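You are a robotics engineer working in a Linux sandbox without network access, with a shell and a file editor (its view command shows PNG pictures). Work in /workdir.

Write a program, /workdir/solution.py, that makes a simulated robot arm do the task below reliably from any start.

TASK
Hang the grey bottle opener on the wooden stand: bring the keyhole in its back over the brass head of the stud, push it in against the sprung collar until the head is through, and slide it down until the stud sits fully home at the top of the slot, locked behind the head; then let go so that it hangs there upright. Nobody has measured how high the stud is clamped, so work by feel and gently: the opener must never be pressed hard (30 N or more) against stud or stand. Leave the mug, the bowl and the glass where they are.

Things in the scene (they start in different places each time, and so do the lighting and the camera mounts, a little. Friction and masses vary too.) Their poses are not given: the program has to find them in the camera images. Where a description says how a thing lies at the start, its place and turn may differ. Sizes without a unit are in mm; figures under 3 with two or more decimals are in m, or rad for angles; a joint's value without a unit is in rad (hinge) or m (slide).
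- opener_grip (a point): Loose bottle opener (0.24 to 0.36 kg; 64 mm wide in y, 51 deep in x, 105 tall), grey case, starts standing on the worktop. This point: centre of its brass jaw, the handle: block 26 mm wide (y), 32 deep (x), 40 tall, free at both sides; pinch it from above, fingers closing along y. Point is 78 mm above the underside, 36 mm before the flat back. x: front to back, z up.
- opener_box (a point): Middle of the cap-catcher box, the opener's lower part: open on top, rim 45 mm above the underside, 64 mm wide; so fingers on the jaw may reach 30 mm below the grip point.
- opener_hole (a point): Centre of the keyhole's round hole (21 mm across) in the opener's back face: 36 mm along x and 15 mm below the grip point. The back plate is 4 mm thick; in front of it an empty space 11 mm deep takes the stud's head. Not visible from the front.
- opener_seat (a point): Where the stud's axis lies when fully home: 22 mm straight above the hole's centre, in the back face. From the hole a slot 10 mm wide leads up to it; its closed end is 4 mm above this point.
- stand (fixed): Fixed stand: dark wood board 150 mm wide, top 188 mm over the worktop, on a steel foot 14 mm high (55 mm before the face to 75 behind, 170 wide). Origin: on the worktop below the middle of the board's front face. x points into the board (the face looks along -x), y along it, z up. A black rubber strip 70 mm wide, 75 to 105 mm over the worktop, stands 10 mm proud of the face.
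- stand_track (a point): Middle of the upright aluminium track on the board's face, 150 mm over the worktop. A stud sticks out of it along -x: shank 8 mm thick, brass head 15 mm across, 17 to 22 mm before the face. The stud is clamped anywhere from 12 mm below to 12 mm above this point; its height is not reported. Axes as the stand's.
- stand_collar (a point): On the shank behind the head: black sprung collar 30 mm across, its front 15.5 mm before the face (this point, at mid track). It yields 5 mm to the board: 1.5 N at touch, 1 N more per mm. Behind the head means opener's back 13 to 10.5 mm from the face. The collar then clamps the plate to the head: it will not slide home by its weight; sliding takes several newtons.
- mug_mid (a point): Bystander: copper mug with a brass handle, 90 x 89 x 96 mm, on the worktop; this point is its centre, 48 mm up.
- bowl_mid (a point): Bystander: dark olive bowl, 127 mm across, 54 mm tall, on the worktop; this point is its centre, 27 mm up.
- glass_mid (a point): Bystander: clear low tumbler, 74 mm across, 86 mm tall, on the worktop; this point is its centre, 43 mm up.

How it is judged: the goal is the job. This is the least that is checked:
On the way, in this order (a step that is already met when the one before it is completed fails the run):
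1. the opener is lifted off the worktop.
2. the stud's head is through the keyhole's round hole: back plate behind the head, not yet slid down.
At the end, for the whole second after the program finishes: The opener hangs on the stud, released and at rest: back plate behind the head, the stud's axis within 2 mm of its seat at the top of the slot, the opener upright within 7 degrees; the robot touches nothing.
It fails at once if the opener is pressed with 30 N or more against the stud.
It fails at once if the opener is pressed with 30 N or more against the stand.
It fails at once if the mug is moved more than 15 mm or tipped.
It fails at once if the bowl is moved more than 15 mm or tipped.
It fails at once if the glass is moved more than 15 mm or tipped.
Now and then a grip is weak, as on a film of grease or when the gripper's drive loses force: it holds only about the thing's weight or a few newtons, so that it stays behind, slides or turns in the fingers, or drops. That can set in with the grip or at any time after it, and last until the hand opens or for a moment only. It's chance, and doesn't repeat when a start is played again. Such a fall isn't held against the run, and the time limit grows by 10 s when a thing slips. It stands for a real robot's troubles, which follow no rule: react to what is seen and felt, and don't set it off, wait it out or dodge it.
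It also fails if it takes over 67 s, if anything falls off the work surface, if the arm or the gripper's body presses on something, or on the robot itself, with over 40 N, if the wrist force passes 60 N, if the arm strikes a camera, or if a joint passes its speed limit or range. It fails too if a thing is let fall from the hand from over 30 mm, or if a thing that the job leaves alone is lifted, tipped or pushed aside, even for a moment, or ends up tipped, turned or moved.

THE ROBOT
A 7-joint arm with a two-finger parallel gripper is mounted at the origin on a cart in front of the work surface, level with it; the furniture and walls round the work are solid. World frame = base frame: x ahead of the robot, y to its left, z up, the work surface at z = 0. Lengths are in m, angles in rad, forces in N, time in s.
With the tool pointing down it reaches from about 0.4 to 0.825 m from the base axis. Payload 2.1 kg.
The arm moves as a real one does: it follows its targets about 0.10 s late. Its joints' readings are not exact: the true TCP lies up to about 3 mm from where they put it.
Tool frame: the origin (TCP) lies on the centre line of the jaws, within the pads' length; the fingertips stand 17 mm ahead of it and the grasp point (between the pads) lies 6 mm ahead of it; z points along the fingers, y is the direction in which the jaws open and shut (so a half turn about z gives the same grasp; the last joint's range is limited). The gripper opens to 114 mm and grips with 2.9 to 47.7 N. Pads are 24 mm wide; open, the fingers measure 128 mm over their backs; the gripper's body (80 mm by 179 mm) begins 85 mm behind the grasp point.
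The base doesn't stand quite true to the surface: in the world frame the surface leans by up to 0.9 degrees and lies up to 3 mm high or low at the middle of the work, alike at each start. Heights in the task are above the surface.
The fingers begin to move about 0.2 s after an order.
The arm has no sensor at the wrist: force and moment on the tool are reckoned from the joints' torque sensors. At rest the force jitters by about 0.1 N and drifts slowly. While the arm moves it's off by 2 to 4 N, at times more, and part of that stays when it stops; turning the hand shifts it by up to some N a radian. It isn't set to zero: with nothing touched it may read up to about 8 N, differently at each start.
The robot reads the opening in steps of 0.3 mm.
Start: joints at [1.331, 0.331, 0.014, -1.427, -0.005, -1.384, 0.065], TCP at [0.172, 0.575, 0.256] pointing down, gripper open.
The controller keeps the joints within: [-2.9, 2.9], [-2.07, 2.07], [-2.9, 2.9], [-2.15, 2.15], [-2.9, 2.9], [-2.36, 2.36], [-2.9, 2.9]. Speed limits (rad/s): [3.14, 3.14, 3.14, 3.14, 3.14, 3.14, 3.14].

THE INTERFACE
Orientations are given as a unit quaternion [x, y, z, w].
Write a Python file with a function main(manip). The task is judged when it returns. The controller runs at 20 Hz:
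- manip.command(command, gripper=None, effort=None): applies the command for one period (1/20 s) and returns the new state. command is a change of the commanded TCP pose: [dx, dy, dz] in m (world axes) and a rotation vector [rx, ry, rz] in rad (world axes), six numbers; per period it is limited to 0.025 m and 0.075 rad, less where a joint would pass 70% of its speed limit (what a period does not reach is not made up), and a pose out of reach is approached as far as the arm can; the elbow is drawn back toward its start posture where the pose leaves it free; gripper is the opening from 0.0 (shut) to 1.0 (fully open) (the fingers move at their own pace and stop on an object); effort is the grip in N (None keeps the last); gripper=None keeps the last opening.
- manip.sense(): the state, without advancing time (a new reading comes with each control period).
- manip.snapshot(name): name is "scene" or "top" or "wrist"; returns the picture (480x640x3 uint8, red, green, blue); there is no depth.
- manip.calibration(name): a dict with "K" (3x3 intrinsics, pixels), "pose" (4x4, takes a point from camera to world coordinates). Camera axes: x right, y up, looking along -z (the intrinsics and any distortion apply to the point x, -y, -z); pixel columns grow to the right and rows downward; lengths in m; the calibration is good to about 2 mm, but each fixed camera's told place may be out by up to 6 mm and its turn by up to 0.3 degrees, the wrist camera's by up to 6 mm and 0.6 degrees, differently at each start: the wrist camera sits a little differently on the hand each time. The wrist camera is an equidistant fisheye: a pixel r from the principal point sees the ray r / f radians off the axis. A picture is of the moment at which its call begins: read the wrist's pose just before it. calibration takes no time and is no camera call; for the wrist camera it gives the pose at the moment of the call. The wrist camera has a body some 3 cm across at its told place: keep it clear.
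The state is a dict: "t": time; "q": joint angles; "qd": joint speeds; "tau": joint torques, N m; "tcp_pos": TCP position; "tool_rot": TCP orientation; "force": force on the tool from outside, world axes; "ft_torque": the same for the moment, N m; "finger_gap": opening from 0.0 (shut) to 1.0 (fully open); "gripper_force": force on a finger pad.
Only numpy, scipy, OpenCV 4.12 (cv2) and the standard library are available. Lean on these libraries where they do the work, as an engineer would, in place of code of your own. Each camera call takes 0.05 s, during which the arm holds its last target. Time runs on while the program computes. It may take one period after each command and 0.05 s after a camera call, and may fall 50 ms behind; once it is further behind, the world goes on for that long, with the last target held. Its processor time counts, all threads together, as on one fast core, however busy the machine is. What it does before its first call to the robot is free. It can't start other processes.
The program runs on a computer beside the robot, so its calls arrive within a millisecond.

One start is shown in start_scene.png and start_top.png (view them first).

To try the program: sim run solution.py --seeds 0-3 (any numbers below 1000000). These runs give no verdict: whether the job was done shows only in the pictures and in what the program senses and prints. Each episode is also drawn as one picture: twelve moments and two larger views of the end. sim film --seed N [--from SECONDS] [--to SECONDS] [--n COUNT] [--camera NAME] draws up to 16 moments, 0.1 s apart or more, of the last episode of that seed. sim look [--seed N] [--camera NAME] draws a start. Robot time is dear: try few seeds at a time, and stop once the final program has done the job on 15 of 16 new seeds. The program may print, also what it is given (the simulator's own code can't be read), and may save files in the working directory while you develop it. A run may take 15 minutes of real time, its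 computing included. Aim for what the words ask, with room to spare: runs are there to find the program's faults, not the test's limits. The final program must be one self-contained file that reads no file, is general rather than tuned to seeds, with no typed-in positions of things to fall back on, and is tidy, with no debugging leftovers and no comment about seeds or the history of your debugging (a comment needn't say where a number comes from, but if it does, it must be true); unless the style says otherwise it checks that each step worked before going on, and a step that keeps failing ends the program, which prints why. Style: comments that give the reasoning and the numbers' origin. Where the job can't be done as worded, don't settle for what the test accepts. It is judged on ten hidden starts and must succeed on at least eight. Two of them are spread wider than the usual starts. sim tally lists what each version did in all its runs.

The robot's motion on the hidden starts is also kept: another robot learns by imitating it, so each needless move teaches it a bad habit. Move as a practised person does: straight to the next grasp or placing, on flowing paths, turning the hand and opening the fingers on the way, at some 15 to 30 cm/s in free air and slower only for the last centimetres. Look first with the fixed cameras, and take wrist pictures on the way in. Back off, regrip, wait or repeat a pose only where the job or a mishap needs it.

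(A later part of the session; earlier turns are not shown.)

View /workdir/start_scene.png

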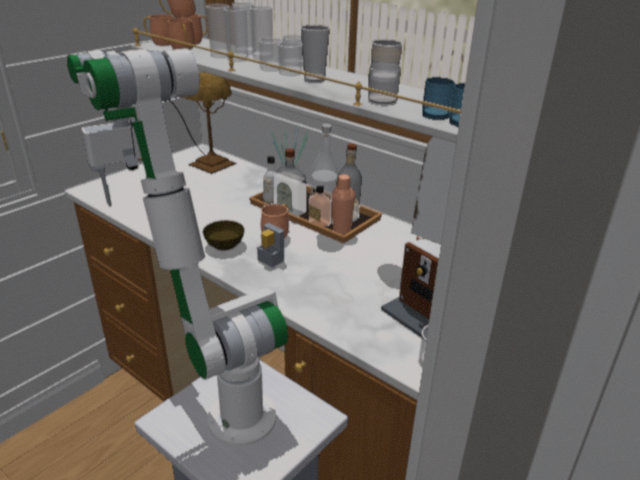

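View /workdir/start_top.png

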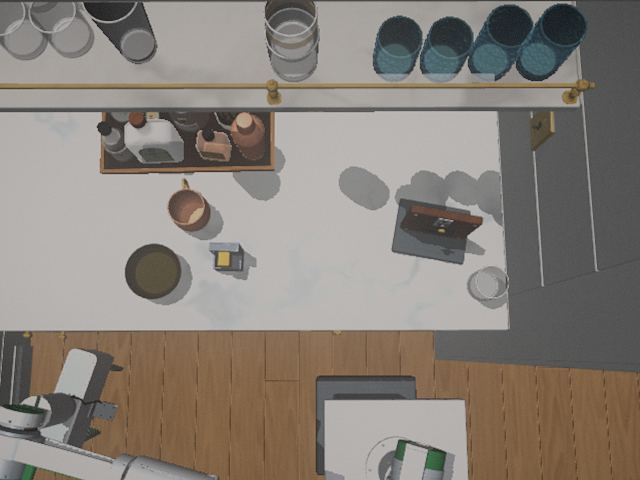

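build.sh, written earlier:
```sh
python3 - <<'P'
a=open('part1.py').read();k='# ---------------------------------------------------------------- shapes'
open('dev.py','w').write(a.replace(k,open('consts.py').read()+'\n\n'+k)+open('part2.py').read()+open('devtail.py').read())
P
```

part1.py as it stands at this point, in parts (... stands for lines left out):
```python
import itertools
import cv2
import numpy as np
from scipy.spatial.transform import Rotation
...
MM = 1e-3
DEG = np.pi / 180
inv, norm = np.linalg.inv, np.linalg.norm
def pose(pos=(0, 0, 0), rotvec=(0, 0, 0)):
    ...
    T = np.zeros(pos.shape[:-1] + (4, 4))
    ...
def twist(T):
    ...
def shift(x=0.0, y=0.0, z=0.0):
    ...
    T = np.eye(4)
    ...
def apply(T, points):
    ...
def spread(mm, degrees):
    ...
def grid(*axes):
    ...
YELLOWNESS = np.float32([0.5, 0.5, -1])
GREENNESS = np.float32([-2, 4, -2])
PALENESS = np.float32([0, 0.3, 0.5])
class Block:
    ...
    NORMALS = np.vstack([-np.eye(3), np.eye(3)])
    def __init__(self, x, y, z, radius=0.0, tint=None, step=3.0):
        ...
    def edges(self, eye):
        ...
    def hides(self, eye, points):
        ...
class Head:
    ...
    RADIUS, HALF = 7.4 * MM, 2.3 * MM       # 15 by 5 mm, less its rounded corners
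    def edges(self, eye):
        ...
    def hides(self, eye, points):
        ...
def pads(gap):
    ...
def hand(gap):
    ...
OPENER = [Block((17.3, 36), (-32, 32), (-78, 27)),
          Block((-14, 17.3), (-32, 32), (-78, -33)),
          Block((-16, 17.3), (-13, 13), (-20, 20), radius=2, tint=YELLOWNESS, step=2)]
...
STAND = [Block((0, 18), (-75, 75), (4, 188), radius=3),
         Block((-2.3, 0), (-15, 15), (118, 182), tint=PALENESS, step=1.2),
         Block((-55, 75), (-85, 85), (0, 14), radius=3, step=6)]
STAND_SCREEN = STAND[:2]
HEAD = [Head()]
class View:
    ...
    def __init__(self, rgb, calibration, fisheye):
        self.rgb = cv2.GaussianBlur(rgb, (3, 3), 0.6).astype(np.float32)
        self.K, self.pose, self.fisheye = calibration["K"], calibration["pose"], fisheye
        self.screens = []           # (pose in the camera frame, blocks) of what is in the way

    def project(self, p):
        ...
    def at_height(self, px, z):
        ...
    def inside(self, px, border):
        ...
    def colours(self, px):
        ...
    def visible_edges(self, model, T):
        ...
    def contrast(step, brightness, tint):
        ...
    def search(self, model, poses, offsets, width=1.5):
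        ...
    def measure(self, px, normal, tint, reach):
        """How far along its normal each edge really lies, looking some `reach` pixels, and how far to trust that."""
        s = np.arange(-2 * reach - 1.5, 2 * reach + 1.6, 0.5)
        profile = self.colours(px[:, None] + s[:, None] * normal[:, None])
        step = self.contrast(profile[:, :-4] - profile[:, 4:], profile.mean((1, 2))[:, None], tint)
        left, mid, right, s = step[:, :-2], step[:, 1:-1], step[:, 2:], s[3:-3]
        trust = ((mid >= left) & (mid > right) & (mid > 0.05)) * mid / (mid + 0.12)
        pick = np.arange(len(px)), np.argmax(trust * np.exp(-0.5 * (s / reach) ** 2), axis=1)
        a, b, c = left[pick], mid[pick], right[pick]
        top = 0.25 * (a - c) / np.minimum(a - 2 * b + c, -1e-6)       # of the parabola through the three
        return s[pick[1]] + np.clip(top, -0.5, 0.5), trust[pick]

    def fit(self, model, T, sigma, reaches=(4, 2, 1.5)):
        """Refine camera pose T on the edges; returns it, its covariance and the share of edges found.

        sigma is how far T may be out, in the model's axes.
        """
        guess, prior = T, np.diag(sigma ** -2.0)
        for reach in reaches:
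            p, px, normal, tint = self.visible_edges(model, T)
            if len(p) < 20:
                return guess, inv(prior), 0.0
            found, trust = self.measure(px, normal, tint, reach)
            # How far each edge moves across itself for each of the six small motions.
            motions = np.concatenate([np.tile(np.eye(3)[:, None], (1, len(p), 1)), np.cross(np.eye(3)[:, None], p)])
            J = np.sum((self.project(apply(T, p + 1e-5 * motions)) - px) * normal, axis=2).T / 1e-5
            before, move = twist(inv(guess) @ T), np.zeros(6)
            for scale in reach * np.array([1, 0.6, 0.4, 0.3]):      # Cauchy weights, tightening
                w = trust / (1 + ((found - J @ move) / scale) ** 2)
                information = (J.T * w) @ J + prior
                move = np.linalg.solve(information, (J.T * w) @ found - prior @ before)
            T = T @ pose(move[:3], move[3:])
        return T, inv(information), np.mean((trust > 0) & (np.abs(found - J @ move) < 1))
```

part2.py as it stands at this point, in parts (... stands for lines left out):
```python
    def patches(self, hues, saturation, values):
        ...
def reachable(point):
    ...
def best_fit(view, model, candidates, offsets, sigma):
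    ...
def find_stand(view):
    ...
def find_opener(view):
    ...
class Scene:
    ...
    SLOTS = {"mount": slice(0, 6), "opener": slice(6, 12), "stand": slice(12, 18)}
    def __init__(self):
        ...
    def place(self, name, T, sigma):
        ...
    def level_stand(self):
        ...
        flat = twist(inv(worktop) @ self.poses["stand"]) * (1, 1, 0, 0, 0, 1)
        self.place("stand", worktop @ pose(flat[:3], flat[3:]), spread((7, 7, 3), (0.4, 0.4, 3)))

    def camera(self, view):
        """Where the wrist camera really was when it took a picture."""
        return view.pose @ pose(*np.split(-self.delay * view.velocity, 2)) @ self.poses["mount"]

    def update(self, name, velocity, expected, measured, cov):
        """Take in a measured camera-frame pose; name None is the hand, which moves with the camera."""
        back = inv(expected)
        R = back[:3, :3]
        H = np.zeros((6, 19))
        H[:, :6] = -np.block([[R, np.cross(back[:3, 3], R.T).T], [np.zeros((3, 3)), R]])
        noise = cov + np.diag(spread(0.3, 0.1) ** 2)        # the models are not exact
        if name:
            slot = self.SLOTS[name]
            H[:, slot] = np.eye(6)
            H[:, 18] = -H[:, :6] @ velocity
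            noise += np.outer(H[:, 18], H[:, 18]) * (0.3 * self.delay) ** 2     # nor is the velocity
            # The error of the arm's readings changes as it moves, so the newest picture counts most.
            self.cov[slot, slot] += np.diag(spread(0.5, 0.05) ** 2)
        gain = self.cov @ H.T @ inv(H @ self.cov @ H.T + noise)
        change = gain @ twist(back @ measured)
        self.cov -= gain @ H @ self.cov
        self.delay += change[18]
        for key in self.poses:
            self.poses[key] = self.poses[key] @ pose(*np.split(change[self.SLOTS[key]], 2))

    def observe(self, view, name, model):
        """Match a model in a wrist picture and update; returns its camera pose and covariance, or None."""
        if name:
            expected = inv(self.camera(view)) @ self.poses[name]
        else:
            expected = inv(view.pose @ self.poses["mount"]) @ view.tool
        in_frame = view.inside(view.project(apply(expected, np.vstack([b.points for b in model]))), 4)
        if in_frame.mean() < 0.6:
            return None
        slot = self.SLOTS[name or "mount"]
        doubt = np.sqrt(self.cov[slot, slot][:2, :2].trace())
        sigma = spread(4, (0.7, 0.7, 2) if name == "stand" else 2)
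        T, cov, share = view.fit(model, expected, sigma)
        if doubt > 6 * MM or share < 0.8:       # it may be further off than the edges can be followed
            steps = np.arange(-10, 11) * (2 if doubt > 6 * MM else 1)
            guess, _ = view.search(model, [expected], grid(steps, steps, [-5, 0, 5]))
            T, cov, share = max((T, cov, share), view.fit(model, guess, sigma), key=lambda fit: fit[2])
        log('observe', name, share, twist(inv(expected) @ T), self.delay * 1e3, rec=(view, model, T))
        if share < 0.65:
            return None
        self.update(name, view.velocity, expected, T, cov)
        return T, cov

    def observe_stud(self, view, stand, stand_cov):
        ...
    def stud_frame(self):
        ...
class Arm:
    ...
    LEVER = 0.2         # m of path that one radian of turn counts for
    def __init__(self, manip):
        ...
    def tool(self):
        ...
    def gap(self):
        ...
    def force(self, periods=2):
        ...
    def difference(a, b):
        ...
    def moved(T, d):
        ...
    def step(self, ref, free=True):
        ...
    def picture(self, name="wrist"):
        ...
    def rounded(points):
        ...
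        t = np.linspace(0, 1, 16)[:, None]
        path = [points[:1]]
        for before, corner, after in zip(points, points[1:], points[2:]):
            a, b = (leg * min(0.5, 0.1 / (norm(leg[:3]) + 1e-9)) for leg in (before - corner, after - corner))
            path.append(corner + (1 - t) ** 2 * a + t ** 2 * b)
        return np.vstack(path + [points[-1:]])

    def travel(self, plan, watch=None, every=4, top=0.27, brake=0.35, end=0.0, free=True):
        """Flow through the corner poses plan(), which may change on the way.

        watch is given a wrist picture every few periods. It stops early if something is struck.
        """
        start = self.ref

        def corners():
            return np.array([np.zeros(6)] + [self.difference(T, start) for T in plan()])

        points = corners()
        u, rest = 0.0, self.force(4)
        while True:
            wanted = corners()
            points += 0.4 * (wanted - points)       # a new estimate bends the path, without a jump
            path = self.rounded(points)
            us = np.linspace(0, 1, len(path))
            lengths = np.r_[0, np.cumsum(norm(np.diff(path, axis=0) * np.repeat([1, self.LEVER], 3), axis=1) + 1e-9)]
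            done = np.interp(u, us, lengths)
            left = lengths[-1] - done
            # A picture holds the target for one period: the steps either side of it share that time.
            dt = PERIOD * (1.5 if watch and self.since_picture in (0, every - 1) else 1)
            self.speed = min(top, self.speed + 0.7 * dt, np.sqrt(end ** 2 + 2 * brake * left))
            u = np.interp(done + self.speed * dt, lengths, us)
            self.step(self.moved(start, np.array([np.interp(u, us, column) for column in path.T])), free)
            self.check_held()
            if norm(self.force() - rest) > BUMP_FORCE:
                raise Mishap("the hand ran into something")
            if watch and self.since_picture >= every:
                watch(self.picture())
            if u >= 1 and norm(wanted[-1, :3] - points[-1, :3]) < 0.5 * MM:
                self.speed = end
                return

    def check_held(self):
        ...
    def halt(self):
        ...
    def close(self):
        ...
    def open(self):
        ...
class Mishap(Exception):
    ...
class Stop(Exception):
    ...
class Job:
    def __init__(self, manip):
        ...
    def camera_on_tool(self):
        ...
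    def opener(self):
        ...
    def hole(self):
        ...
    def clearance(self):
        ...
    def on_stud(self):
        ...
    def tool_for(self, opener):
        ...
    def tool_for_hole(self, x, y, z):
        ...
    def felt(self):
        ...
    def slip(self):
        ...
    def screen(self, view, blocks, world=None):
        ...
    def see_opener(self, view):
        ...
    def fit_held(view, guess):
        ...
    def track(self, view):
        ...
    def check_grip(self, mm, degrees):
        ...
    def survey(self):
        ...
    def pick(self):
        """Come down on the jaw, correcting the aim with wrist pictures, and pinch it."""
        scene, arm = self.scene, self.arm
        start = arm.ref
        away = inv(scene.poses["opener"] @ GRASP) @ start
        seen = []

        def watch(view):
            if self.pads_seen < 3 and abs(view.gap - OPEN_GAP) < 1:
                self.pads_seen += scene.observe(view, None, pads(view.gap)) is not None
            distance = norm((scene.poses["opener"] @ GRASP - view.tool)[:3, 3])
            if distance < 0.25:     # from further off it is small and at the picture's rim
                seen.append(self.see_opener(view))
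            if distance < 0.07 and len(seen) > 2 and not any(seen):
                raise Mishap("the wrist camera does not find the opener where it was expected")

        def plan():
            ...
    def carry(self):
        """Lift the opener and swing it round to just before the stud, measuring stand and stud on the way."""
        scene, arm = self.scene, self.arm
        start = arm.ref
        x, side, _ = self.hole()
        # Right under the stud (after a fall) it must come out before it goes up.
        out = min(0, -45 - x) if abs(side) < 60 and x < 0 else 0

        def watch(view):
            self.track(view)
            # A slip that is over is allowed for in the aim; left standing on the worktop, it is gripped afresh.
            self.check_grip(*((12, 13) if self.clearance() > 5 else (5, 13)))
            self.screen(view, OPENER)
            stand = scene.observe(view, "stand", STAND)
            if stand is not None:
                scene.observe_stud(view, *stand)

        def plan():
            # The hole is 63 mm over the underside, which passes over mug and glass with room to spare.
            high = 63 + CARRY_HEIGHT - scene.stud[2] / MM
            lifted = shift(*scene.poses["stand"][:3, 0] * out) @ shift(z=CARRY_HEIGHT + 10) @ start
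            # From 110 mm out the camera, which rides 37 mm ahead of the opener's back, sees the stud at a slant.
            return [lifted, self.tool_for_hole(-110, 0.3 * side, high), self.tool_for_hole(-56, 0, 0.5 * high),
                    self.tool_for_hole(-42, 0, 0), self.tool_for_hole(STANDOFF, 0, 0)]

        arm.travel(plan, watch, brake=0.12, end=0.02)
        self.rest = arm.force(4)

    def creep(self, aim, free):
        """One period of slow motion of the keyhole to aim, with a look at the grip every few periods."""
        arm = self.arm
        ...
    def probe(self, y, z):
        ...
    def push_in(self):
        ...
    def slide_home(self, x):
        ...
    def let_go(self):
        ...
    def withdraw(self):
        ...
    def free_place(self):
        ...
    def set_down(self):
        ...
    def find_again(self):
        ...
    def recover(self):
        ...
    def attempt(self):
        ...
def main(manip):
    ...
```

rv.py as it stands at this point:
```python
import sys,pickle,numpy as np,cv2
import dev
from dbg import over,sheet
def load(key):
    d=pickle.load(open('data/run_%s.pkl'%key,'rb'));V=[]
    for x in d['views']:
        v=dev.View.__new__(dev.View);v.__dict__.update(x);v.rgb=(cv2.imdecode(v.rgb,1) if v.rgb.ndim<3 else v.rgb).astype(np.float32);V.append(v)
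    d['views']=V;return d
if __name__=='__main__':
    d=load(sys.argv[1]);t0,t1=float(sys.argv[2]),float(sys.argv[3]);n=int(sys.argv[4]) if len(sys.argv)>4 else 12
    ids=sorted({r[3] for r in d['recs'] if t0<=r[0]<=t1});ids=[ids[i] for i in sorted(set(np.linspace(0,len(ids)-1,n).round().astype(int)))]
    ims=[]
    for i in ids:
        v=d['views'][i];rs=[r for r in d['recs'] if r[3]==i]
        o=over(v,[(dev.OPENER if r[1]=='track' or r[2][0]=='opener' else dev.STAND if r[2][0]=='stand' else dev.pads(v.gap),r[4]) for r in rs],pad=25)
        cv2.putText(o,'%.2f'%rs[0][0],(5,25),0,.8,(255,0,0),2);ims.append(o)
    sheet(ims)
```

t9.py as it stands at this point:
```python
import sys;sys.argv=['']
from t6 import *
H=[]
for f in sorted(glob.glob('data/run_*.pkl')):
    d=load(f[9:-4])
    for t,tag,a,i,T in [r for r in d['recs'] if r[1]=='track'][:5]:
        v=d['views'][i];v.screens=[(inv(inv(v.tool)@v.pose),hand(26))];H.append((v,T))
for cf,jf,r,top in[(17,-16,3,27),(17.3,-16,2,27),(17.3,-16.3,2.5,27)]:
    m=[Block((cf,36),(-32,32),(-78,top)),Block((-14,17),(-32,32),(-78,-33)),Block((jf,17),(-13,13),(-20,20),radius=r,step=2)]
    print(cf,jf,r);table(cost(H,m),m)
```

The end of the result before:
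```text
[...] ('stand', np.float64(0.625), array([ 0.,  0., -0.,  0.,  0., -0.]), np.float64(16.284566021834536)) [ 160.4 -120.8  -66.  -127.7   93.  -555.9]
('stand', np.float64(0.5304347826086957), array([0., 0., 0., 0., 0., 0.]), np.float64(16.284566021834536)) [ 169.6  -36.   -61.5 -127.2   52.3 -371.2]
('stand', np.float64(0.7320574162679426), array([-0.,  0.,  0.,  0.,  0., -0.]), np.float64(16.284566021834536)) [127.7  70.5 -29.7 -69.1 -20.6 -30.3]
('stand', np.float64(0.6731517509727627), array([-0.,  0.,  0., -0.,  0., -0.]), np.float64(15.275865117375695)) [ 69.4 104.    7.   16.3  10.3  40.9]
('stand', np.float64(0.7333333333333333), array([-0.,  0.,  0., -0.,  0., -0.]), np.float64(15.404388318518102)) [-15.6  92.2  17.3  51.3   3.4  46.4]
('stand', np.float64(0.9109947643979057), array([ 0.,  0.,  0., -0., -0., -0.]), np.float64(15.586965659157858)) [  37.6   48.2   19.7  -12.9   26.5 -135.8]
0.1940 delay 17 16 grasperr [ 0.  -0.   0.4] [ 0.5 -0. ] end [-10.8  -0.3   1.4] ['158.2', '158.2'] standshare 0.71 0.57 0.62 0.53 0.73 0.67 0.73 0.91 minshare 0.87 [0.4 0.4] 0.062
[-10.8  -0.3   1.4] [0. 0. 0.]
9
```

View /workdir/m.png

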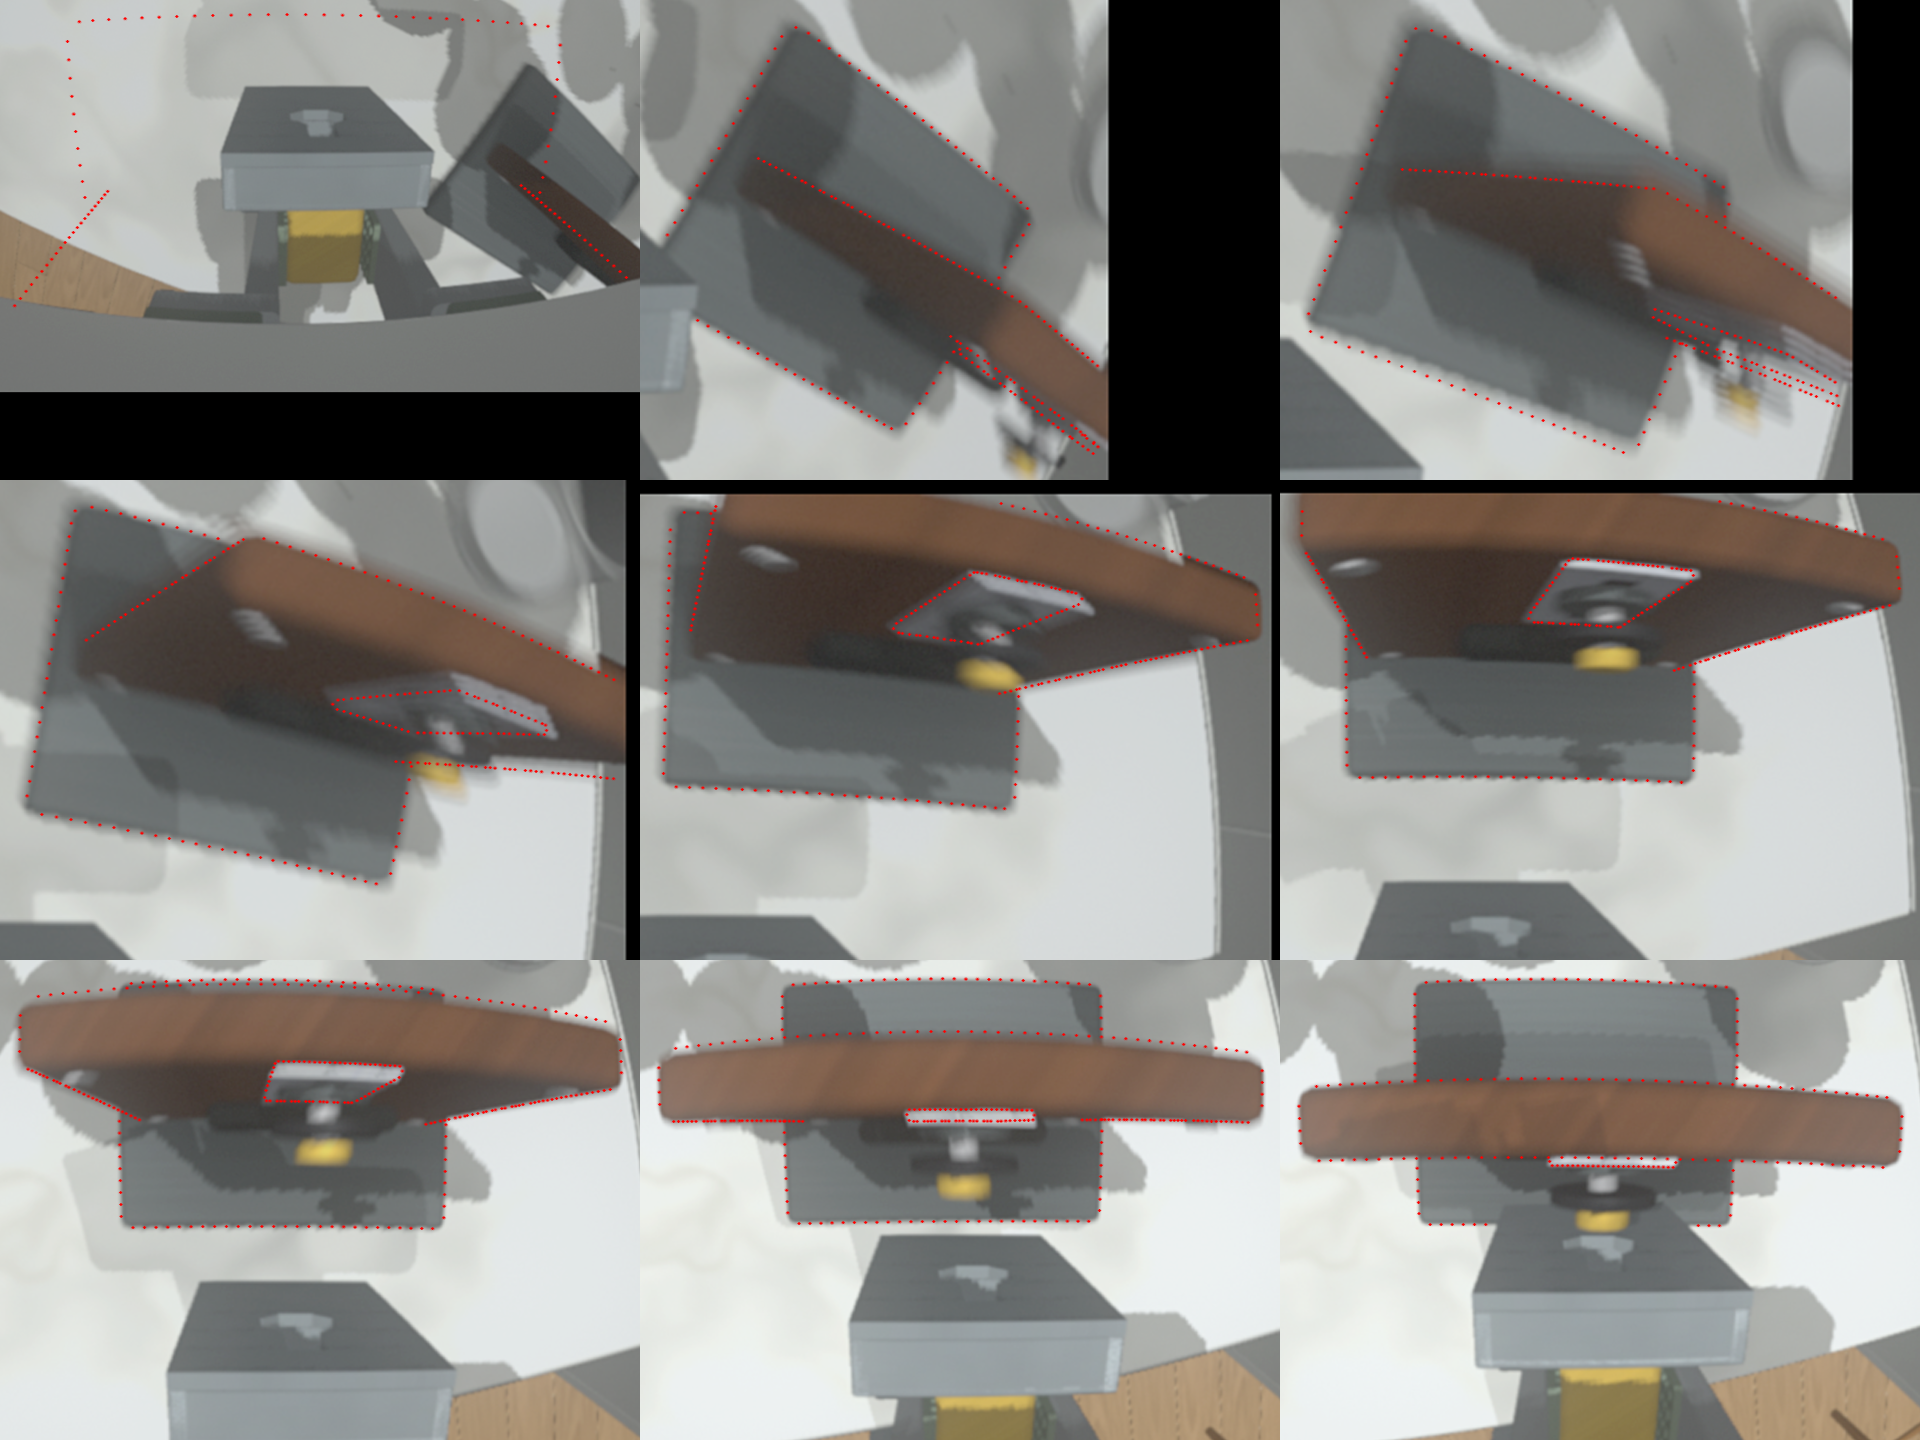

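```bash
cd /workdir; python3 - <<'E'
p=open('part1.py').read()
a=p.index("        s = np.arange(-2 * reach - 1.5");b=p.index("        trust = ((mid")
p=p[:a]+'''        # The colour is sampled every half pixel, and compared 1 pixel either side: more if it is smeared.
        extra = round(2 * self.smear)
        count, lag = int(4 * reach) + 3 + extra, 4 + 2 * extra
        s = np.arange(-count, count + 1) / 2
        profile = self.colours(px[:, None] + s[:, None] * normal[:, None])
        if extra:
            profile = cv2.GaussianBlur(profile, (4 * extra + 1, 1), extra, borderType=cv2.BORDER_REPLICATE)
        step = self.contrast(profile[:, :-lag] - profile[:, lag:], profile.mean((1, 2))[:, None], tint)
        left, mid, right, s = step[:, :-2], step[:, 1:-1], step[:, 2:], s[3 + extra:-3 - extra]
'''+p[b:]
p=p.replace("        self.screens = [] ","        self.smear = 0.0            # motion blur of the thing being matched, as a standard deviation in pixels\n        self.screens = [] ")
p=p.replace("return T, inv(information), np.mean((trust > 0) & (np.abs(found - J @ move) < 1))","slack = max(1, self.smear)\n        return T, inv(information) * slack ** 2, np.mean((trust > 0) & (np.abs(found - J @ move) < slack))")
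open('part1.py','w').write(p)
s=open('part2.py').read()
s=s.replace('''            expected = inv(self.camera(view)) @ self.poses[name]
        else:
            expected = inv(view.pose @ self.poses["mount"]) @ view.tool
''','''            expected = inv(self.camera(view)) @ self.poses[name]
            # The exposure lasts twice the delay; things are some 0.2 m from the camera.
            sweep = 2 * self.delay * norm(view.velocity[:3]) / 0.2 * view.K[0, 0]
            view.smear = np.clip(0.3 * sweep - 0.3, 0, 3)
        else:
            expected = inv(view.pose @ self.poses["mount"]) @ view.tool
''')
s=s.replace('''        def watch(view):
            if self.pads_seen''','''        def watch(view):
            if self.pads_seen''')
s=s.replace("top=0.27, brake=0.35, end=0.0, free=True):","top=0.27, brake=0.35, end=0.0, free=True, sharp=None):")
s=s.replace('''            u = np.interp(done + self''','''            if sharp:
                self.speed = min(self.speed, np.sqrt(sharp() ** 2 + 0.7 * max(0, left - 0.11)))
            u = np.interp(done + self''')
s=s.replace("arm.travel(plan, watch, brake=0.12, end=0.02)","arm.travel(plan, watch, brake=0.12, end=0.02, sharp=scene.sharp_speed)")
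s=s.replace('''    def update(self, name''','''    def sharp_speed(self):
        """The speed at which the camera moves 2.5 mm during an exposure; it is low only in dim light."""
        return 1.25 * MM / np.clip(self.delay, 0.004, 0.025)

    def update(self, name''')
s=s.replace("self.tool_for_hole(-110, 0.3 * side, high)","self.tool_for_hole(-110, 0.3 * (side + max(x, 0)), high)")
open('part2.py','w').write(s)
t=open('rv.py').read().replace("v.__dict__.update(x);","v.__dict__.update(x);v.smear=0;");open('rv.py','w').write(t)
E
sh build.sh; python3 t8.py
```

```text
0.1665 delay 4 4 grasperr [-0.4  0.   0.2] [-0.   0.2] end [-11.1   0.    0.8] ['146.4', '146.4', '146.4', '146.4'] standshare 0.95 0.93 0.91 0.92 0.90 0.89 0.97 minshare 0.82 [1.4 2.2] 0.056
0.1691 delay 2 2 grasperr [-0.4 -0.2  0.3] [0.1 0.1] end [-11.3  -0.3   0.9] ['147.8', '148.1', '148.1', '148.1'] standshare 0.92 0.93 0.85 0.87 0.88 0.99 minshare 0.77 [0.1 0.8] 0.061
0.1694 delay 4 4 grasperr [-0.1 -0.2  0.2] [ 0. -0.] end [-11.2  -0.2   0.7] ['156.5', '156.3', '156.2'] standshare 0.86 0.86 0.89 0.94 0.99 0.97 minshare 0.84 [0.2 0.4] 0.044
0.1772 delay 3 2 grasperr [-0.3  0.1 -0.2] [ 0.1 -0.2] end [-10.9  -0.   -0.5] ['145.3', '145.7', '145.5', '145.7'] standshare 0.98 0.93 0.86 0.93 0.89 0.93 0.87 0.97 minshare 0.79 [0.7 0.1] 0.034
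0.1774 delay 3 2 grasperr [-0.5  0.   0. ] [-0.1  0.1] end [-11.3   0.    0. ] ['158.2', '158.0', '158.0', '158.0'] standshare 0.88 0.82 0.88 0.85 0.83 0.86 0.99 minshare 0.83 [0.2 0.3] 0.034
0.1786 delay 3 2 grasperr [-0.4 -0.3  0.2] [-0.  0.] end [-11.1  -0.1  -0.4] ['150.3', '150.4', '150.3', '150.2'] standshare 0.90 0.94 0.88 0.91 0.91 0.81 0.98 minshare 0.86 [0.2 0.7] 0.040
0.1818 delay 7 5 grasperr [-0.2 -0.4 -0. ] [0.1 0.1] end [-11.3   0.1   0.8] ['139.5', '139.6', '139.7', '139.6'] standshare 0.93 0.95 0.86 0.80 0.82 0.77 0.97 minshare 0.83 [0.3 0.8] 0.042
0.1842 delay 3 3 grasperr [-0.3 -0.2 -0. ] [-0.   0.2] end [-11.   -0.1   0.7] ['159.8', '160.2', '160.1', '160.1', '160.3'] standshare 0.88 0.88 0.84 0.88 0.90 0.87 0.98 minshare 0.77 [0.5 0.5] 0.043
0.1940 delay 14 13 grasperr [-0.  -0.   0.2] [0.2 0. ] end [-10.8  -0.6   0.6] ['150.0', '161.4', '160.0', '159.0', '158.7'] standshare 0.76 0.69 0.77 0.86 0.92 0.74 0.71 0.90 minshare 0.87 [0.4 0.4] 0.045
0.1944 delay 3 0 grasperr [ 0.1 -0.1  0.1] [0.  0.2] end [-11.4  -0.1   0.5] ['142.2', '142.2', '142.3', '142.4', '142.2'] standshare 0.93 0.94 0.94 0.89 0.89 0.88 0.98 0.98 minshare 0.72 [0.3 0.6] 0.044
0.2013 delay 2 1 grasperr [-0.3 -0.2  0.7] [0.  0.1] end [-11.4  -0.8   0.2] ['159.9', '159.7', '159.6', '159.8'] standshare 0.85 0.86 0.90 0.88 0.88 0.88 0.99 minshare 0.90 [0.3 0.7] 0.037
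0.2066 delay 6 7 grasperr [-0.3 -0.2  0.4] [-0.   0.1] end [-10.9   0.1   0.8] ['159.6', '159.7', '159.5', '159.4'] standshare 0.93 0.87 0.88 0.83 0.88 0.86 0.96 minshare 0.75 [0.3 1.1] 0.035
[-11.1  -0.2   0.4] [0.2 0.3 0.5]
0
```

```bash
cd /workdir; python3 - <<'E'
import pickle,glob,numpy as np
for f in sorted(glob.glob('data/run_*.pkl')):
    S=pickle.load(open(f,'rb'))['steps'];F=np.array([s[0]['force'] for s in S]);t=np.array([s[0]['t'] for s in S])
    j=[np.linalg.norm(F[i-1:i+1].mean(0)-F[max(0,i-10):i-3].mean(0)) for i in range(4,len(F)) if t[i]<6]
    print('%.1f'%max(j),end=' ')
E
cat part2.py | sed -n '/^# -* motion/,$p'
```

```text
6.1 5.7 5.7 5.4 5.6 6.6 5.0 4.9 5.2 7.4 6.1 6.5 # ---------------------------------------------------------------- motion

class Arm:
    """Follows a reference pose of the tool, and takes wrist pictures on the move."""
    LEVER = 0.2         # m of path that one radian of turn counts for

    def __init__(self, manip):
        self.manip = manip
        self.state = manip.sense()
        self.ref = self.sent = self.tool
        self.trim = np.zeros(6)     # what must be added to the reference for the readings to meet it
        self.past = [(self.state["t"], self.ref)]
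        self.previous = self.state["t"] - PERIOD, self.tool
        self.opening, self.effort = OPEN_GAP, GRIP_FORCE
        self.speed = 0.0
        self.since_picture = 0
        self.forces = [self.state["force"]]

    @property
    def tool(self):
        return pose(self.state["tcp_pos"], Rotation.from_quat(self.state["tool_rot"]).as_rotvec())

    @property
    def gap(self):
        return self.state["finger_gap"] * FULL_GAP

    def force(self, periods=2):
        return np.mean(self.forces[-periods:], axis=0)

    @staticmethod
    def difference(a, b):
        """From b to a, in world axes."""
        return np.r_[a[:3, 3] - b[:3, 3], twist(a @ inv(b))[3:]]

    @staticmethod
    def moved(T, d):
        result = pose(rotvec=d[3:]) @ T
        result[:3, 3] = T[:3, 3] + d[:3]
        return result

    def step(self, ref, free=True):
        """One control period towards ref. Only a free hand is trimmed: in contact that would wind up force."""
        d = self.difference(self.moved(ref, self.trim), self.sent)
        d /= max(1, norm(d[:3]) / 0.025, norm(d[3:]) / 0.075)
        self.previous = self.state["t"], self.tool
        self.state = self.manip.command(d, self.opening / FULL_GAP, self.effort)
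        self.ref, self.sent = ref, self.moved(self.sent, d)
        self.past = self.past[-4:] + [(self.state["t"], ref)]
        self.forces = self.forces[-10:] + [self.state["force"]]
        self.since_picture += 1
        if free:
            errors = np.array([self.difference(T, self.tool) for _, T in self.past])
            late = [np.interp(self.state["t"] - LAG, [t for t, _ in self.past], e) for e in errors.T]
            # Joint friction causes brief errors of some mm, which the clipping keeps from being learned.
            self.trim += 0.12 * np.clip(late, -spread(1.5, 0.2), spread(1.5, 0.2))
        log('step', quiet=(self.state, ref, self.trim.copy()))

    def picture(self, name="wrist"):
        self.state = self.manip.sense()
        calibration = self.manip.calibration(name)
        view = View(self.manip.snapshot(name), calibration, fisheye=name == "wrist")
        view.tool, view.gap = self.tool, self.gap
        then, before = self.previous
        view.velocity = twist(inv(before @ inv(view.tool) @ view.pose) @ view.pose) / (self.state["t"] - then)
        self.state = self.manip.sense()
        self.since_picture = 0
        log('picture', quiet=view)
        return view

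    @staticmethod
    def rounded(points):
        """Straight legs joined by parabolas, which take up to 100 mm, or half, of each leg."""
        t = np.linspace(0, 1, 16)[:, None]
        path = [points[:1]]
        for before, corner, after in zip(points, points[1:], points[2:]):
            a, b = (leg * min(0.5, 0.1 / (norm(leg[:3]) + 1e-9)) for leg in (before - corner, after - corner))
            path.append(corner + (1 - t) ** 2 * a + t ** 2 * b)
        return np.vstack(path + [points[-1:]])

    def travel(self, plan, watch=None, every=4, top=0.27, brake=0.35, end=0.0, free=True, sharp=None):
        """Flow through the corner poses plan(), which may change on the way.

        watch is given a wrist picture every few periods. It stops early if something is struck.
        """
        start = self.ref

        def corners():
            return np.array([np.zeros(6)] + [self.difference(T, start) for T in plan()])

        points = corners()
        u, rest = 0.0, self.force(4)
        while True:
            wanted = corners()
            points += 0.4 * (wanted - points)       # a new estimate bends the path, without a jump
            path = self.rounded(points)
            us = np.linspace(0, 1, len(path))
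            lengths = np.r_[0, np.cumsum(norm(np.diff(path, axis=0) * np.repeat([1, self.LEVER], 3), axis=1) + 1e-9)]
            done = np.interp(u, us, lengths)
            left = lengths[-1] - done
            # A picture holds the target for one period: the steps either side of it share that time.
            dt = PERIOD * (1.5 if watch and self.since_picture in (0, every - 1) else 1)
            self.speed = min(top, self.speed + 0.7 * dt, np.sqrt(end ** 2 + 2 * brake * left))
            if sharp:
                self.speed = min(self.speed, np.sqrt(sharp() ** 2 + 0.7 * max(0, left - 0.11)))
            u = np.interp(done + self.speed * dt, lengths, us)
            self.step(self.moved(start, np.array([np.interp(u, us, column) for column in path.T])), free)
            self.check_held()
            if norm(self.force() - rest) > BUMP_FORCE:
                raise Mishap("the hand ran into something")
            if watch and self.since_picture >= every:
                watch(self.picture())
            if u >= 1 and norm(wanted[-1, :3] - points[-1, :3]) < 0.5 * MM:
                self.speed = end
                return

    def check_held(self):
        if self.opening == 0 and self.gap < JAW_WIDTH - 4:
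            raise Mishap("the opener has left the fingers")

    def halt(self):
        """Drop what is left of a motion or a push: the reference goes to where the hand is."""
        self.speed = 0.0
        if norm(self.force() - self.force(8)) > 5:
            self.ref = self.tool

    def close(self):
        """Shut the fingers and wait until they press, or meet."""
        self.opening, self.speed = 0.0, 0.0
        for _ in range(30):
            before = self.gap
            self.step(self.ref, free=self.gap > JAW_WIDTH + 8)
            pressing = self.gap < JAW_WIDTH + 8 and self.state["gripper_force"] > 2
            if abs(self.gap - before) < 0.4 and (pressing or self.gap < 5):
                return

    def open(self):
        """Open the fingers and wait until they are clear of the jaw."""
        self.opening, self.speed = OPEN_GAP, 0.0
        for _ in range(30):
            if self.gap > JAW_WIDTH + 12:
                return
            self.step(self.ref, free=False)
        raise Stop("the fingers do not open")


# ---------------------------------------------------------------- the job

class Mishap(Exception):
    """A step did not work, and another try may."""


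class Stop(Exception):
    """Another try would not help."""


class Job:
    def __init__(self, manip):
        self.arm = Arm(manip)
        self.scene = Scene()
        self.told_mount = inv(self.arm.tool) @ manip.calibration("wrist")["pose"]
        self.pads_seen = 0
        self.overview = None        # the top camera's picture of the start
        self.picked_from = None     # where the opener last stood
        self.held = None            # its pose in the wrist camera's frame, while it is in the hand
        self.held_cov = None
        self.gripped = None         # that pose when the fingers closed
        self.unseen = 0
        self.rest = None            # the force read with the opener hanging free just before the stud

    # -- where things are

    def camera_on_tool(self):
        return self.told_mount @ self.scene.poses["mount"]

    def opener(self):
        if self.held is None:
            return self.scene.poses["opener"]
        return self.arm.tool @ self.camera_on_tool() @ self.held

    def hole(self):
        """The keyhole's centre from the stud's root, mm; x is minus the back's distance from the face."""
        return (inv(self.scene.stud_frame()) @ self.opener() @ HOLE)[:3, 3] / MM

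    def clearance(self):
        """Height of the opener's underside over the worktop, mm."""
        return (inv(self.picked_from) @ self.opener())[2, 3] / MM

    def on_stud(self):
        """The head is inside the opener and the shank is in the slot, which begins 5 mm down."""
        x, y, z = self.hole()
        return x > -16.5 and abs(y) < 4 and -27 < z < -5

    def tool_for(self, opener):
        """Tool pose that brings the held opener to a world pose."""
        return opener @ inv(self.camera_on_tool() @ self.held)

    def tool_for_hole(self, x, y, z):
        return self.tool_for(self.scene.stud_frame() @ shift(x, y, z) @ inv(HOLE))

    def felt(self):
        """Force on the held opener in the stand's axes."""
        return (self.arm.force() - self.rest) @ self.scene.poses["stand"][:3, :3]

    def slip(self):
        """How far the opener has slid (mm) and turned (degrees) in the fingers."""
        d = twist(inv(self.gripped) @ self.held)
        return norm(d[:3]) / MM, norm(d[3:]) / DEG

    # -- looking

    def screen(self, view, blocks, world=None):
        """Leave out the edges that the hand hides, or the blocks (the held opener, if no pose is given)."""
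        other = self.held if world is None else inv(self.scene.camera(view)) @ world
        view.screens = [(inv(self.camera_on_tool()), hand(view.gap)), (other, blocks)]

    def see_opener(self, view):
        self.screen(view, STAND_SCREEN, self.scene.poses["stand"])
        return self.scene.observe(view, "opener", OPENER) is not None

    @staticmethod
    def fit_held(view, guess):
        """Fit the held opener. Grey on a dark ground can mislead, so the jaw's front edge must agree too."""
        T, cov, share = view.fit(OPENER, guess, spread((2, 1, 2), (0.7, 2, 0.7)))
        _, px, normal, tint = view.visible_edges(OPENER, T)
        front = tint.any(1) & (normal[:, 1] > 0.8)
        if not front.any():
            return T, cov, 0.0
        px, normal = px[front], normal[front]
        # Any contrast counts here: the floor behind it may be as yellow as the brass.
        found, trust = view.measure(px, normal, 0 * tint[front], 1.5)
        brass = view.colours((px - 4 * normal)[None])[0] @ YELLOWNESS > 15
        return T, cov, share * min(1, 0.2 + np.mean(brass & (np.abs(found) < 1.5) & (trust > 0.3)))

    def track(self, view):
        """Follow the opener in the fingers."""
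        self.arm.check_held()
        self.screen(view, STAND_SCREEN, self.scene.poses["stand"])
        T, cov, share = self.fit_held(view, self.held)
        # Between flat pads it can only slide along them and turn about their normal: search near, then far.
        for enough, around, turns, forward, up, keep in (
                (0.7, self.held, range(-4, 5, 2), np.arange(-3, 3.1, 0.75), np.arange(-6, 4, 1.5), 1),
                (0.55, self.gripped, range(-12, 33, 4), np.arange(-9, 10, 1.5), np.arange(-34, 9, 2), 3)):
            if share < enough:
                slides = grid(forward, [0], up) @ around[:3, :3].T
                guesses = [view.search(OPENER, [around @ pose(rotvec=(0, a * DEG, 0))], slides) for a in turns]
                fits = [self.fit_held(view, guess) for guess, _ in sorted(guesses, key=lambda g: -g[1])[:keep]]
                T, cov, share = max([(T, cov, share)] + fits, key=lambda fit: fit[2])
        log('track', share, twist(inv(self.gripped) @ T), np.sqrt(np.diag(cov)), self.arm.state['gripper_force'], rec=(view, OPENER, T))
        self.unseen = 0 if share >= 0.55 else self.unseen + 1
        if not self.unseen:
            # Average the pictures while it sits still; believe the newest one when it has moved.
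            d = twist(inv(self.held) @ T)
            self.held_cov = self.held_cov + np.diag(spread(0.2, 0.15) ** 2)
            if d @ np.linalg.solve(self.held_cov + cov, d) > 25:
                self.held_cov += np.diag(spread(5, 5) ** 2)
            gain = self.held_cov @ inv(self.held_cov + cov)
            self.held_cov -= gain @ self.held_cov
            self.held = self.held @ pose(*np.split(gain @ d, 2))

    def check_grip(self, mm, degrees):
        if self.unseen > 2:
            raise Mishap("the opener cannot be seen in the fingers")
        slid, turned = self.slip()
        if slid > mm or turned > degrees:
            raise Mishap("the opener slid %.0f mm and turned %.0f degrees in the fingers" % (slid, turned))

    # -- the steps

    def survey(self):
        """Find stand and opener in the top camera, to within its calibration of some 10 mm."""
        for _ in range(3):
            self.overview = self.arm.picture("top")
            found = {"stand": find_stand(self.overview), "opener": find_opener(self.overview)}
            missing = [name for name, T in found.items() if T is None]
            if not missing:
                for name, T in found.items():
                    log('survey', name, twist(T))
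                    self.scene.place(name, T, spread((7, 7, 4), (0.7, 0.7, 3)))
                return
        raise Stop("the top camera shows no " + " and no ".join(missing))

    def pick(self):
        """Come down on the jaw, correcting the aim with wrist pictures, and pinch it."""
        scene, arm = self.scene, self.arm
        start = arm.ref
        away = inv(scene.poses["opener"] @ GRASP) @ start
        seen = []

        def watch(view):
            if self.pads_seen < 3 and abs(view.gap - OPEN_GAP) < 1:
                self.pads_seen += scene.observe(view, None, pads(view.gap)) is not None
            distance = norm((scene.poses["opener"] @ GRASP - view.tool)[:3, 3])
            if distance < 0.25:     # from further off it is small and at the picture's rim
                seen.append(self.see_opener(view))
            if distance < 0.07 and len(seen) > 2 and not any(seen):
                raise Mishap("the wrist camera does not find the opener where it was expected")

        def plan():
            grasp = scene.poses["opener"] @ GRASP
            # The fingers pass the case's top with 6 mm to spare and close in on its front at the end.
            beside, above = grasp @ shift(-4.5, 0, -24), grasp @ shift(-4.5, 0, -130)
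            if norm(away[:2, 3]) < 9 * MM and norm(twist(away)[3:]) < 25 * DEG:     # already astride the jaw
                return [beside, grasp] if away[2, 3] < -0.04 else [grasp]
            # The fingertips reach the case's top 52 mm above the grasp; from 77 mm up the way is plumb.
            rise = above[2, 3] - start[2, 3]
            return ([pose((0, 0, rise)) @ start] if rise > 0.03 else []) + [above, beside, grasp]

        arm.opening = OPEN_GAP
        arm.travel(plan, watch)
        log('at grasp', twist(inv(scene.poses["opener"] @ GRASP) @ arm.tool), twist(scene.poses['mount']), twist(scene.poses['opener']))
        if self.picked_from is None:
            scene.level_stand()
            self.picked_from = scene.poses["opener"]
        arm.close()
        if abs(arm.gap - JAW_WIDTH) > 3:
            raise Mishap("the fingers closed to %.0f mm, not on the jaw" % arm.gap)
        # The pads centre and square the jaw, so that is the first guess of how it sits.
        sits = twist(GRASP @ inv(arm.tool) @ scene.poses["opener"]) * (1, 0, 1, 0, 1, 0)
        self.held = self.gripped = inv(GRASP @ self.camera_on_tool()) @ pose(sits[:3], sits[3:])
        self.held_cov, self.unseen = np.diag(spread(1.5, 1) ** 2), 0
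        self.track(arm.picture())
        self.gripped = self.held

    def carry(self):
        """Lift the opener and swing it round to just before the stud, measuring stand and stud on the way."""
        scene, arm = self.scene, self.arm
        start = arm.ref
        x, side, _ = self.hole()
        # Right under the stud (after a fall) it must come out before it goes up.
        out = min(0, -45 - x) if abs(side) < 60 and x < 0 else 0

        def watch(view):
            self.track(view)
            # A slip that is over is allowed for in the aim; left standing on the worktop, it is gripped afresh.
            self.check_grip(*((12, 13) if self.clearance() > 5 else (5, 13)))
            self.screen(view, OPENER)
            stand = scene.observe(view, "stand", STAND)
            if stand is not None:
                scene.observe_stud(view, *stand)

        def plan():
            # The hole is 63 mm over the underside, which passes over mug and glass with room to spare.
            high = 63 + CARRY_HEIGHT - scene.stud[2] / MM
            lifted = shift(*scene.poses["stand"][:3, 0] * out) @ shift(z=CARRY_HEIGHT + 10) @ start
            # From 110 mm out the camera, which rides 37 mm ahead of the opener's back, sees the stud at a slant.
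            return [lifted, self.tool_for_hole(-110, 0.3 * (side + max(x, 0)), high), self.tool_for_hole(-56, 0, 0.5 * high),
                    self.tool_for_hole(-42, 0, 0), self.tool_for_hole(STANDOFF, 0, 0)]

        arm.travel(plan, watch, brake=0.12, end=0.02, sharp=scene.sharp_speed)
        self.rest = arm.force(4)

    def creep(self, aim, free):
        """One period of slow motion of the keyhole to aim, with a look at the grip every few periods."""
        arm = self.arm
        d = arm.difference(self.tool_for_hole(*aim), arm.ref)
        # After a slip the hand eases over to its new place, at most 2 mm and 1 degree a period.
        arm.step(arm.moved(arm.ref, d / max(1, norm(d[:3]) / (2 * MM), norm(d[3:]) / DEG)), free)
        if arm.since_picture >= 4:
            self.track(arm.picture())
        log('creep', np.array(aim), self.hole(), self.felt())

    def probe(self, y, z):
        """Push the hole at (y, z) over the head and against the collar; returns the depth aimed at, or None."""
        x, waited = STANDOFF, 0
        while True:
            depth, *off = self.hole() - (0, y, z)
            push = -self.felt()[0]
            # Once on the head the opener cannot fall, and the fingers' sides can push the case.
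            self.check_grip(*((12, 13) if depth < -20.5 else (16, 20)))
            if depth > PUSHED_IN - 0.6 or (depth > -14 and push > COLLAR_STOP):
                return x
            if push > (BLOCKED if depth < -17 else COLLAR_STOP + 2) or x > 0:
                log('!', 'blocked', depth, push)
                return None
            if depth < -22.5 and norm(off) > 1.2 and waited < 16:
                waited += 1         # the hole has 3 mm of play round the head: line up before they meet
            else:
                x += 1.0 if depth < -14 else 0.6        # mm a period
            self.creep((x, y, z), free=depth < -22 and push < 3)

    def push_in(self):
        """Get the head through the hole; where it meets the plate instead, feel for the hole."""
        probes = list(PROBES)
        for _ in range(len(probes) + 2):
            (y, z), before = probes[0], self.held
            x = self.probe(y, z)
            if x is not None:
                self.scene.stud += np.array([0, y, z]) * MM
                return x
            self.arm.speed = 0.0
            self.arm.travel(lambda: [self.tool_for_hole(STANDOFF, y, z)], self.track, every=2, top=0.05, free=False)
            # A miss that comes of a slip says nothing against that spot.
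            if norm((inv(before @ HOLE) @ self.held @ HOLE)[:3, 3]) < 2 * MM:
                probes.append(probes.pop(0))
        raise Mishap("the head did not go through the hole anywhere along the track")

    def slide_home(self, x):
        """Slide down with the collar held in, until the slot's end is felt; x is the depth aimed at so far."""
        y, z = 0.0, self.hole()[2]
        heights, drags = [], []
        while True:
            (depth, aside, height), (push, sideways, drag) = self.hole(), self.felt() * (-1, 1, 1)
            heights.append(height)
            drags.append(drag)
            stopped = len(heights) > 4 and heights[-3] - height < 0.45
            usual = np.median(drags[-12:])
            if stopped and (drag > SLIDE_LIMIT or (height < 4.5 - SLOT and drag > max(usual, 0) + END_STOP)):
                break
            if z < -SLOT - 10 or drag > SLIDE_LIMIT + 5:
                break
            # The arm gives about 0.3 mm per newton, so the aim has to lead the depth that is wanted.
            x += np.clip(0.2 * (PUSHED_IN - depth), -0.3, 0.3) if push < COLLAR_STOP else -0.2
            # Joint friction pulls it aside as the motion turns downward; in the slot, the slot's sides steer.
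            y += -0.3 * aside if abs(sideways) < 2.5 else 0.05 * sideways
            y = np.clip(y, -3, 3)
            z -= 1.3 if height > 5 - SLOT else 0.6                  # mm a period
            self.creep((x, y, z), free=False)
            self.check_grip(16, 20)
        log('!', 'stop', height, drag, usual, depth, push)
        if abs(height + SLOT) > 4.5:
            raise Mishap("the slide stopped %.0f mm down" % -height)
        # The slot's end tells the stud's height better than any picture.
        self.scene.stud[2] += (height + SLOT) * MM

    def let_go(self):
        """Take the load off and open the fingers."""
        self.scene.place("opener", self.opener(), spread(3, 3))
        self.held = None
        self.arm.ref = self.arm.tool
        self.arm.open()

    def withdraw(self):
        """Leave upward and away from the board, checking on the way that the opener hangs home."""
        scene, start = self.scene, self.arm.ref
        clear = shift(*scene.poses["stand"][:3, 0] * -25) @ shift(z=60) @ start
        seen = []
        self.arm.travel(lambda: [clear], lambda view: seen.append(self.see_opener(view)))
        _, y, z = self.hole()
        lean = np.arccos(min(1, scene.poses["opener"][:3, 2] @ scene.poses["stand"][:3, 2])) / DEG
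        log('hung', self.hole(), lean, seen)
        if not (any(seen) and self.on_stud() and z < 3 - SLOT and lean < 6):
            raise Mishap("once let go, the opener was not seen hanging home")

    # -- mishaps

    def free_place(self):
        """The nearest spot of bare worktop on the way back to where the opener was picked up."""
        here = (inv(self.picked_from) @ self.opener())[:3, 3] * (1, 1, 0)
        view = self.overview
        grey = cv2.GaussianBlur(view.rgb.min(2), (0, 0), 0.8)
        # Anything standing there is dark, coloured or, like the glass, has edges; marble has only soft veins.
        busy = (cv2.morphologyEx(grey, cv2.MORPH_GRADIENT, np.ones((3, 3))) > 10) | (grey < 90)
        for share in np.linspace(1, 0.1, 10):
            place = self.picked_from @ pose(here * share)
            px = view.project(apply(inv(view.pose) @ place, grid(range(-40, 61, 2), range(-56, 57, 2), [-78])))
            if view.inside(px, 1).all() and not busy[tuple(np.round(px[:, ::-1]).astype(int).T)].any():
                return place
        return self.picked_from

    def set_down(self):
        """Stand the held opener on the worktop, by way of backing it off the stud if it is there."""
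        arm = self.arm
        x, y, z = self.hole()
        if x > -35 and abs(y) < 60 and z > -30:
            # Back along the slot, if it had started down it, so that the head comes out by the hole.
            if x > -20 and z < -2:
                arm.travel(lambda: [self.tool_for_hole(PUSHED_IN + 2, 0, 0)], self.track, top=0.03, free=False)
            arm.travel(lambda: [self.tool_for_hole(-40, y, max(z, 0) if x > -20 else z)], self.track, top=0.1, free=False)
        place = self.free_place()
        here = (inv(place) @ self.opener())[:3, 3] / MM
        corners = [place @ shift(z=here[2])] if norm(here[:2]) > 5 else []
        log('!', 'set down', here)
        arm.travel(lambda: [self.tool_for(T) for T in corners + [place @ shift(z=-0.5)]], self.track,
                   top=0.03 if self.unseen else 0.2, brake=0.2)

    def find_again(self):
        """Look for a loose opener: where it was last seen, then all round, then from further off."""
        scene, arm = self.scene, self.arm
        for _ in range(3):
            view = arm.picture()
            scene.place("opener", scene.poses["opener"], spread(6, 4))
            if self.see_opener(view) and (self.on_stud() or abs(self.clearance()) < 5):
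                return
            view.pose = scene.camera(view)
            T = find_opener(view)
            if T is None:
                T = find_opener(arm.picture("top"))
            if T is not None:
                scene.place("opener", T, spread((7, 7, 8), (2, 2, 3)))
                return
            start = arm.ref
            aside = (self.picked_from[:3, 3] - start[:3, 3]) * (0.6, 0.6, 0)
            higher = pose((0, 0, LOOKOUT_HEIGHT - start[2, 3])) @ start
            arm.travel(lambda: [higher, pose(aside) @ higher])
        raise Stop("the opener is not to be found standing or hanging")

    def recover(self):
        """Get back to a known state: the opener at rest, on the worktop or the stud, and the hand open."""
        arm = self.arm
        arm.halt()
        tries = 0
        while self.held is not None:
            tries += 1
            try:
                self.track(arm.picture())
                if not self.on_stud() and self.clearance() > 3:
                    self.set_down()
                self.let_go()
            except Mishap as mishap:
                log('!', 'while recovering', mishap)
                arm.halt()
                if arm.gap < JAW_WIDTH - 4:
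                    self.let_go()
                elif tries == 3:
                    raise Stop("the opener cannot be set down: %s" % mishap)
        arm.open()
        self.find_again()
        log('!', 'found', twist(self.opener()), self.hole())

    def attempt(self):
        self.pick()
        if self.on_stud():
            self.rest = self.arm.force(1)
            aim = self.hole()[0]
        else:
            self.carry()
            aim = self.push_in()
        self.slide_home(aim)
        self.let_go()
        self.withdraw()


def main(manip):
    job = Job(manip)
    try:
        job.survey()
        for _ in range(TRIES):
            try:
                job.attempt()
                print("The opener hangs on the stud.")
                return
            except Mishap as mishap:
                log('!', 'mishap', mishap)
                print("Mishap:", mishap)
                job.recover()
        raise Stop("%d tries have failed" % TRIES)
    except (Stop, Mishap) as reason:
        print("Giving up:", reason)
```

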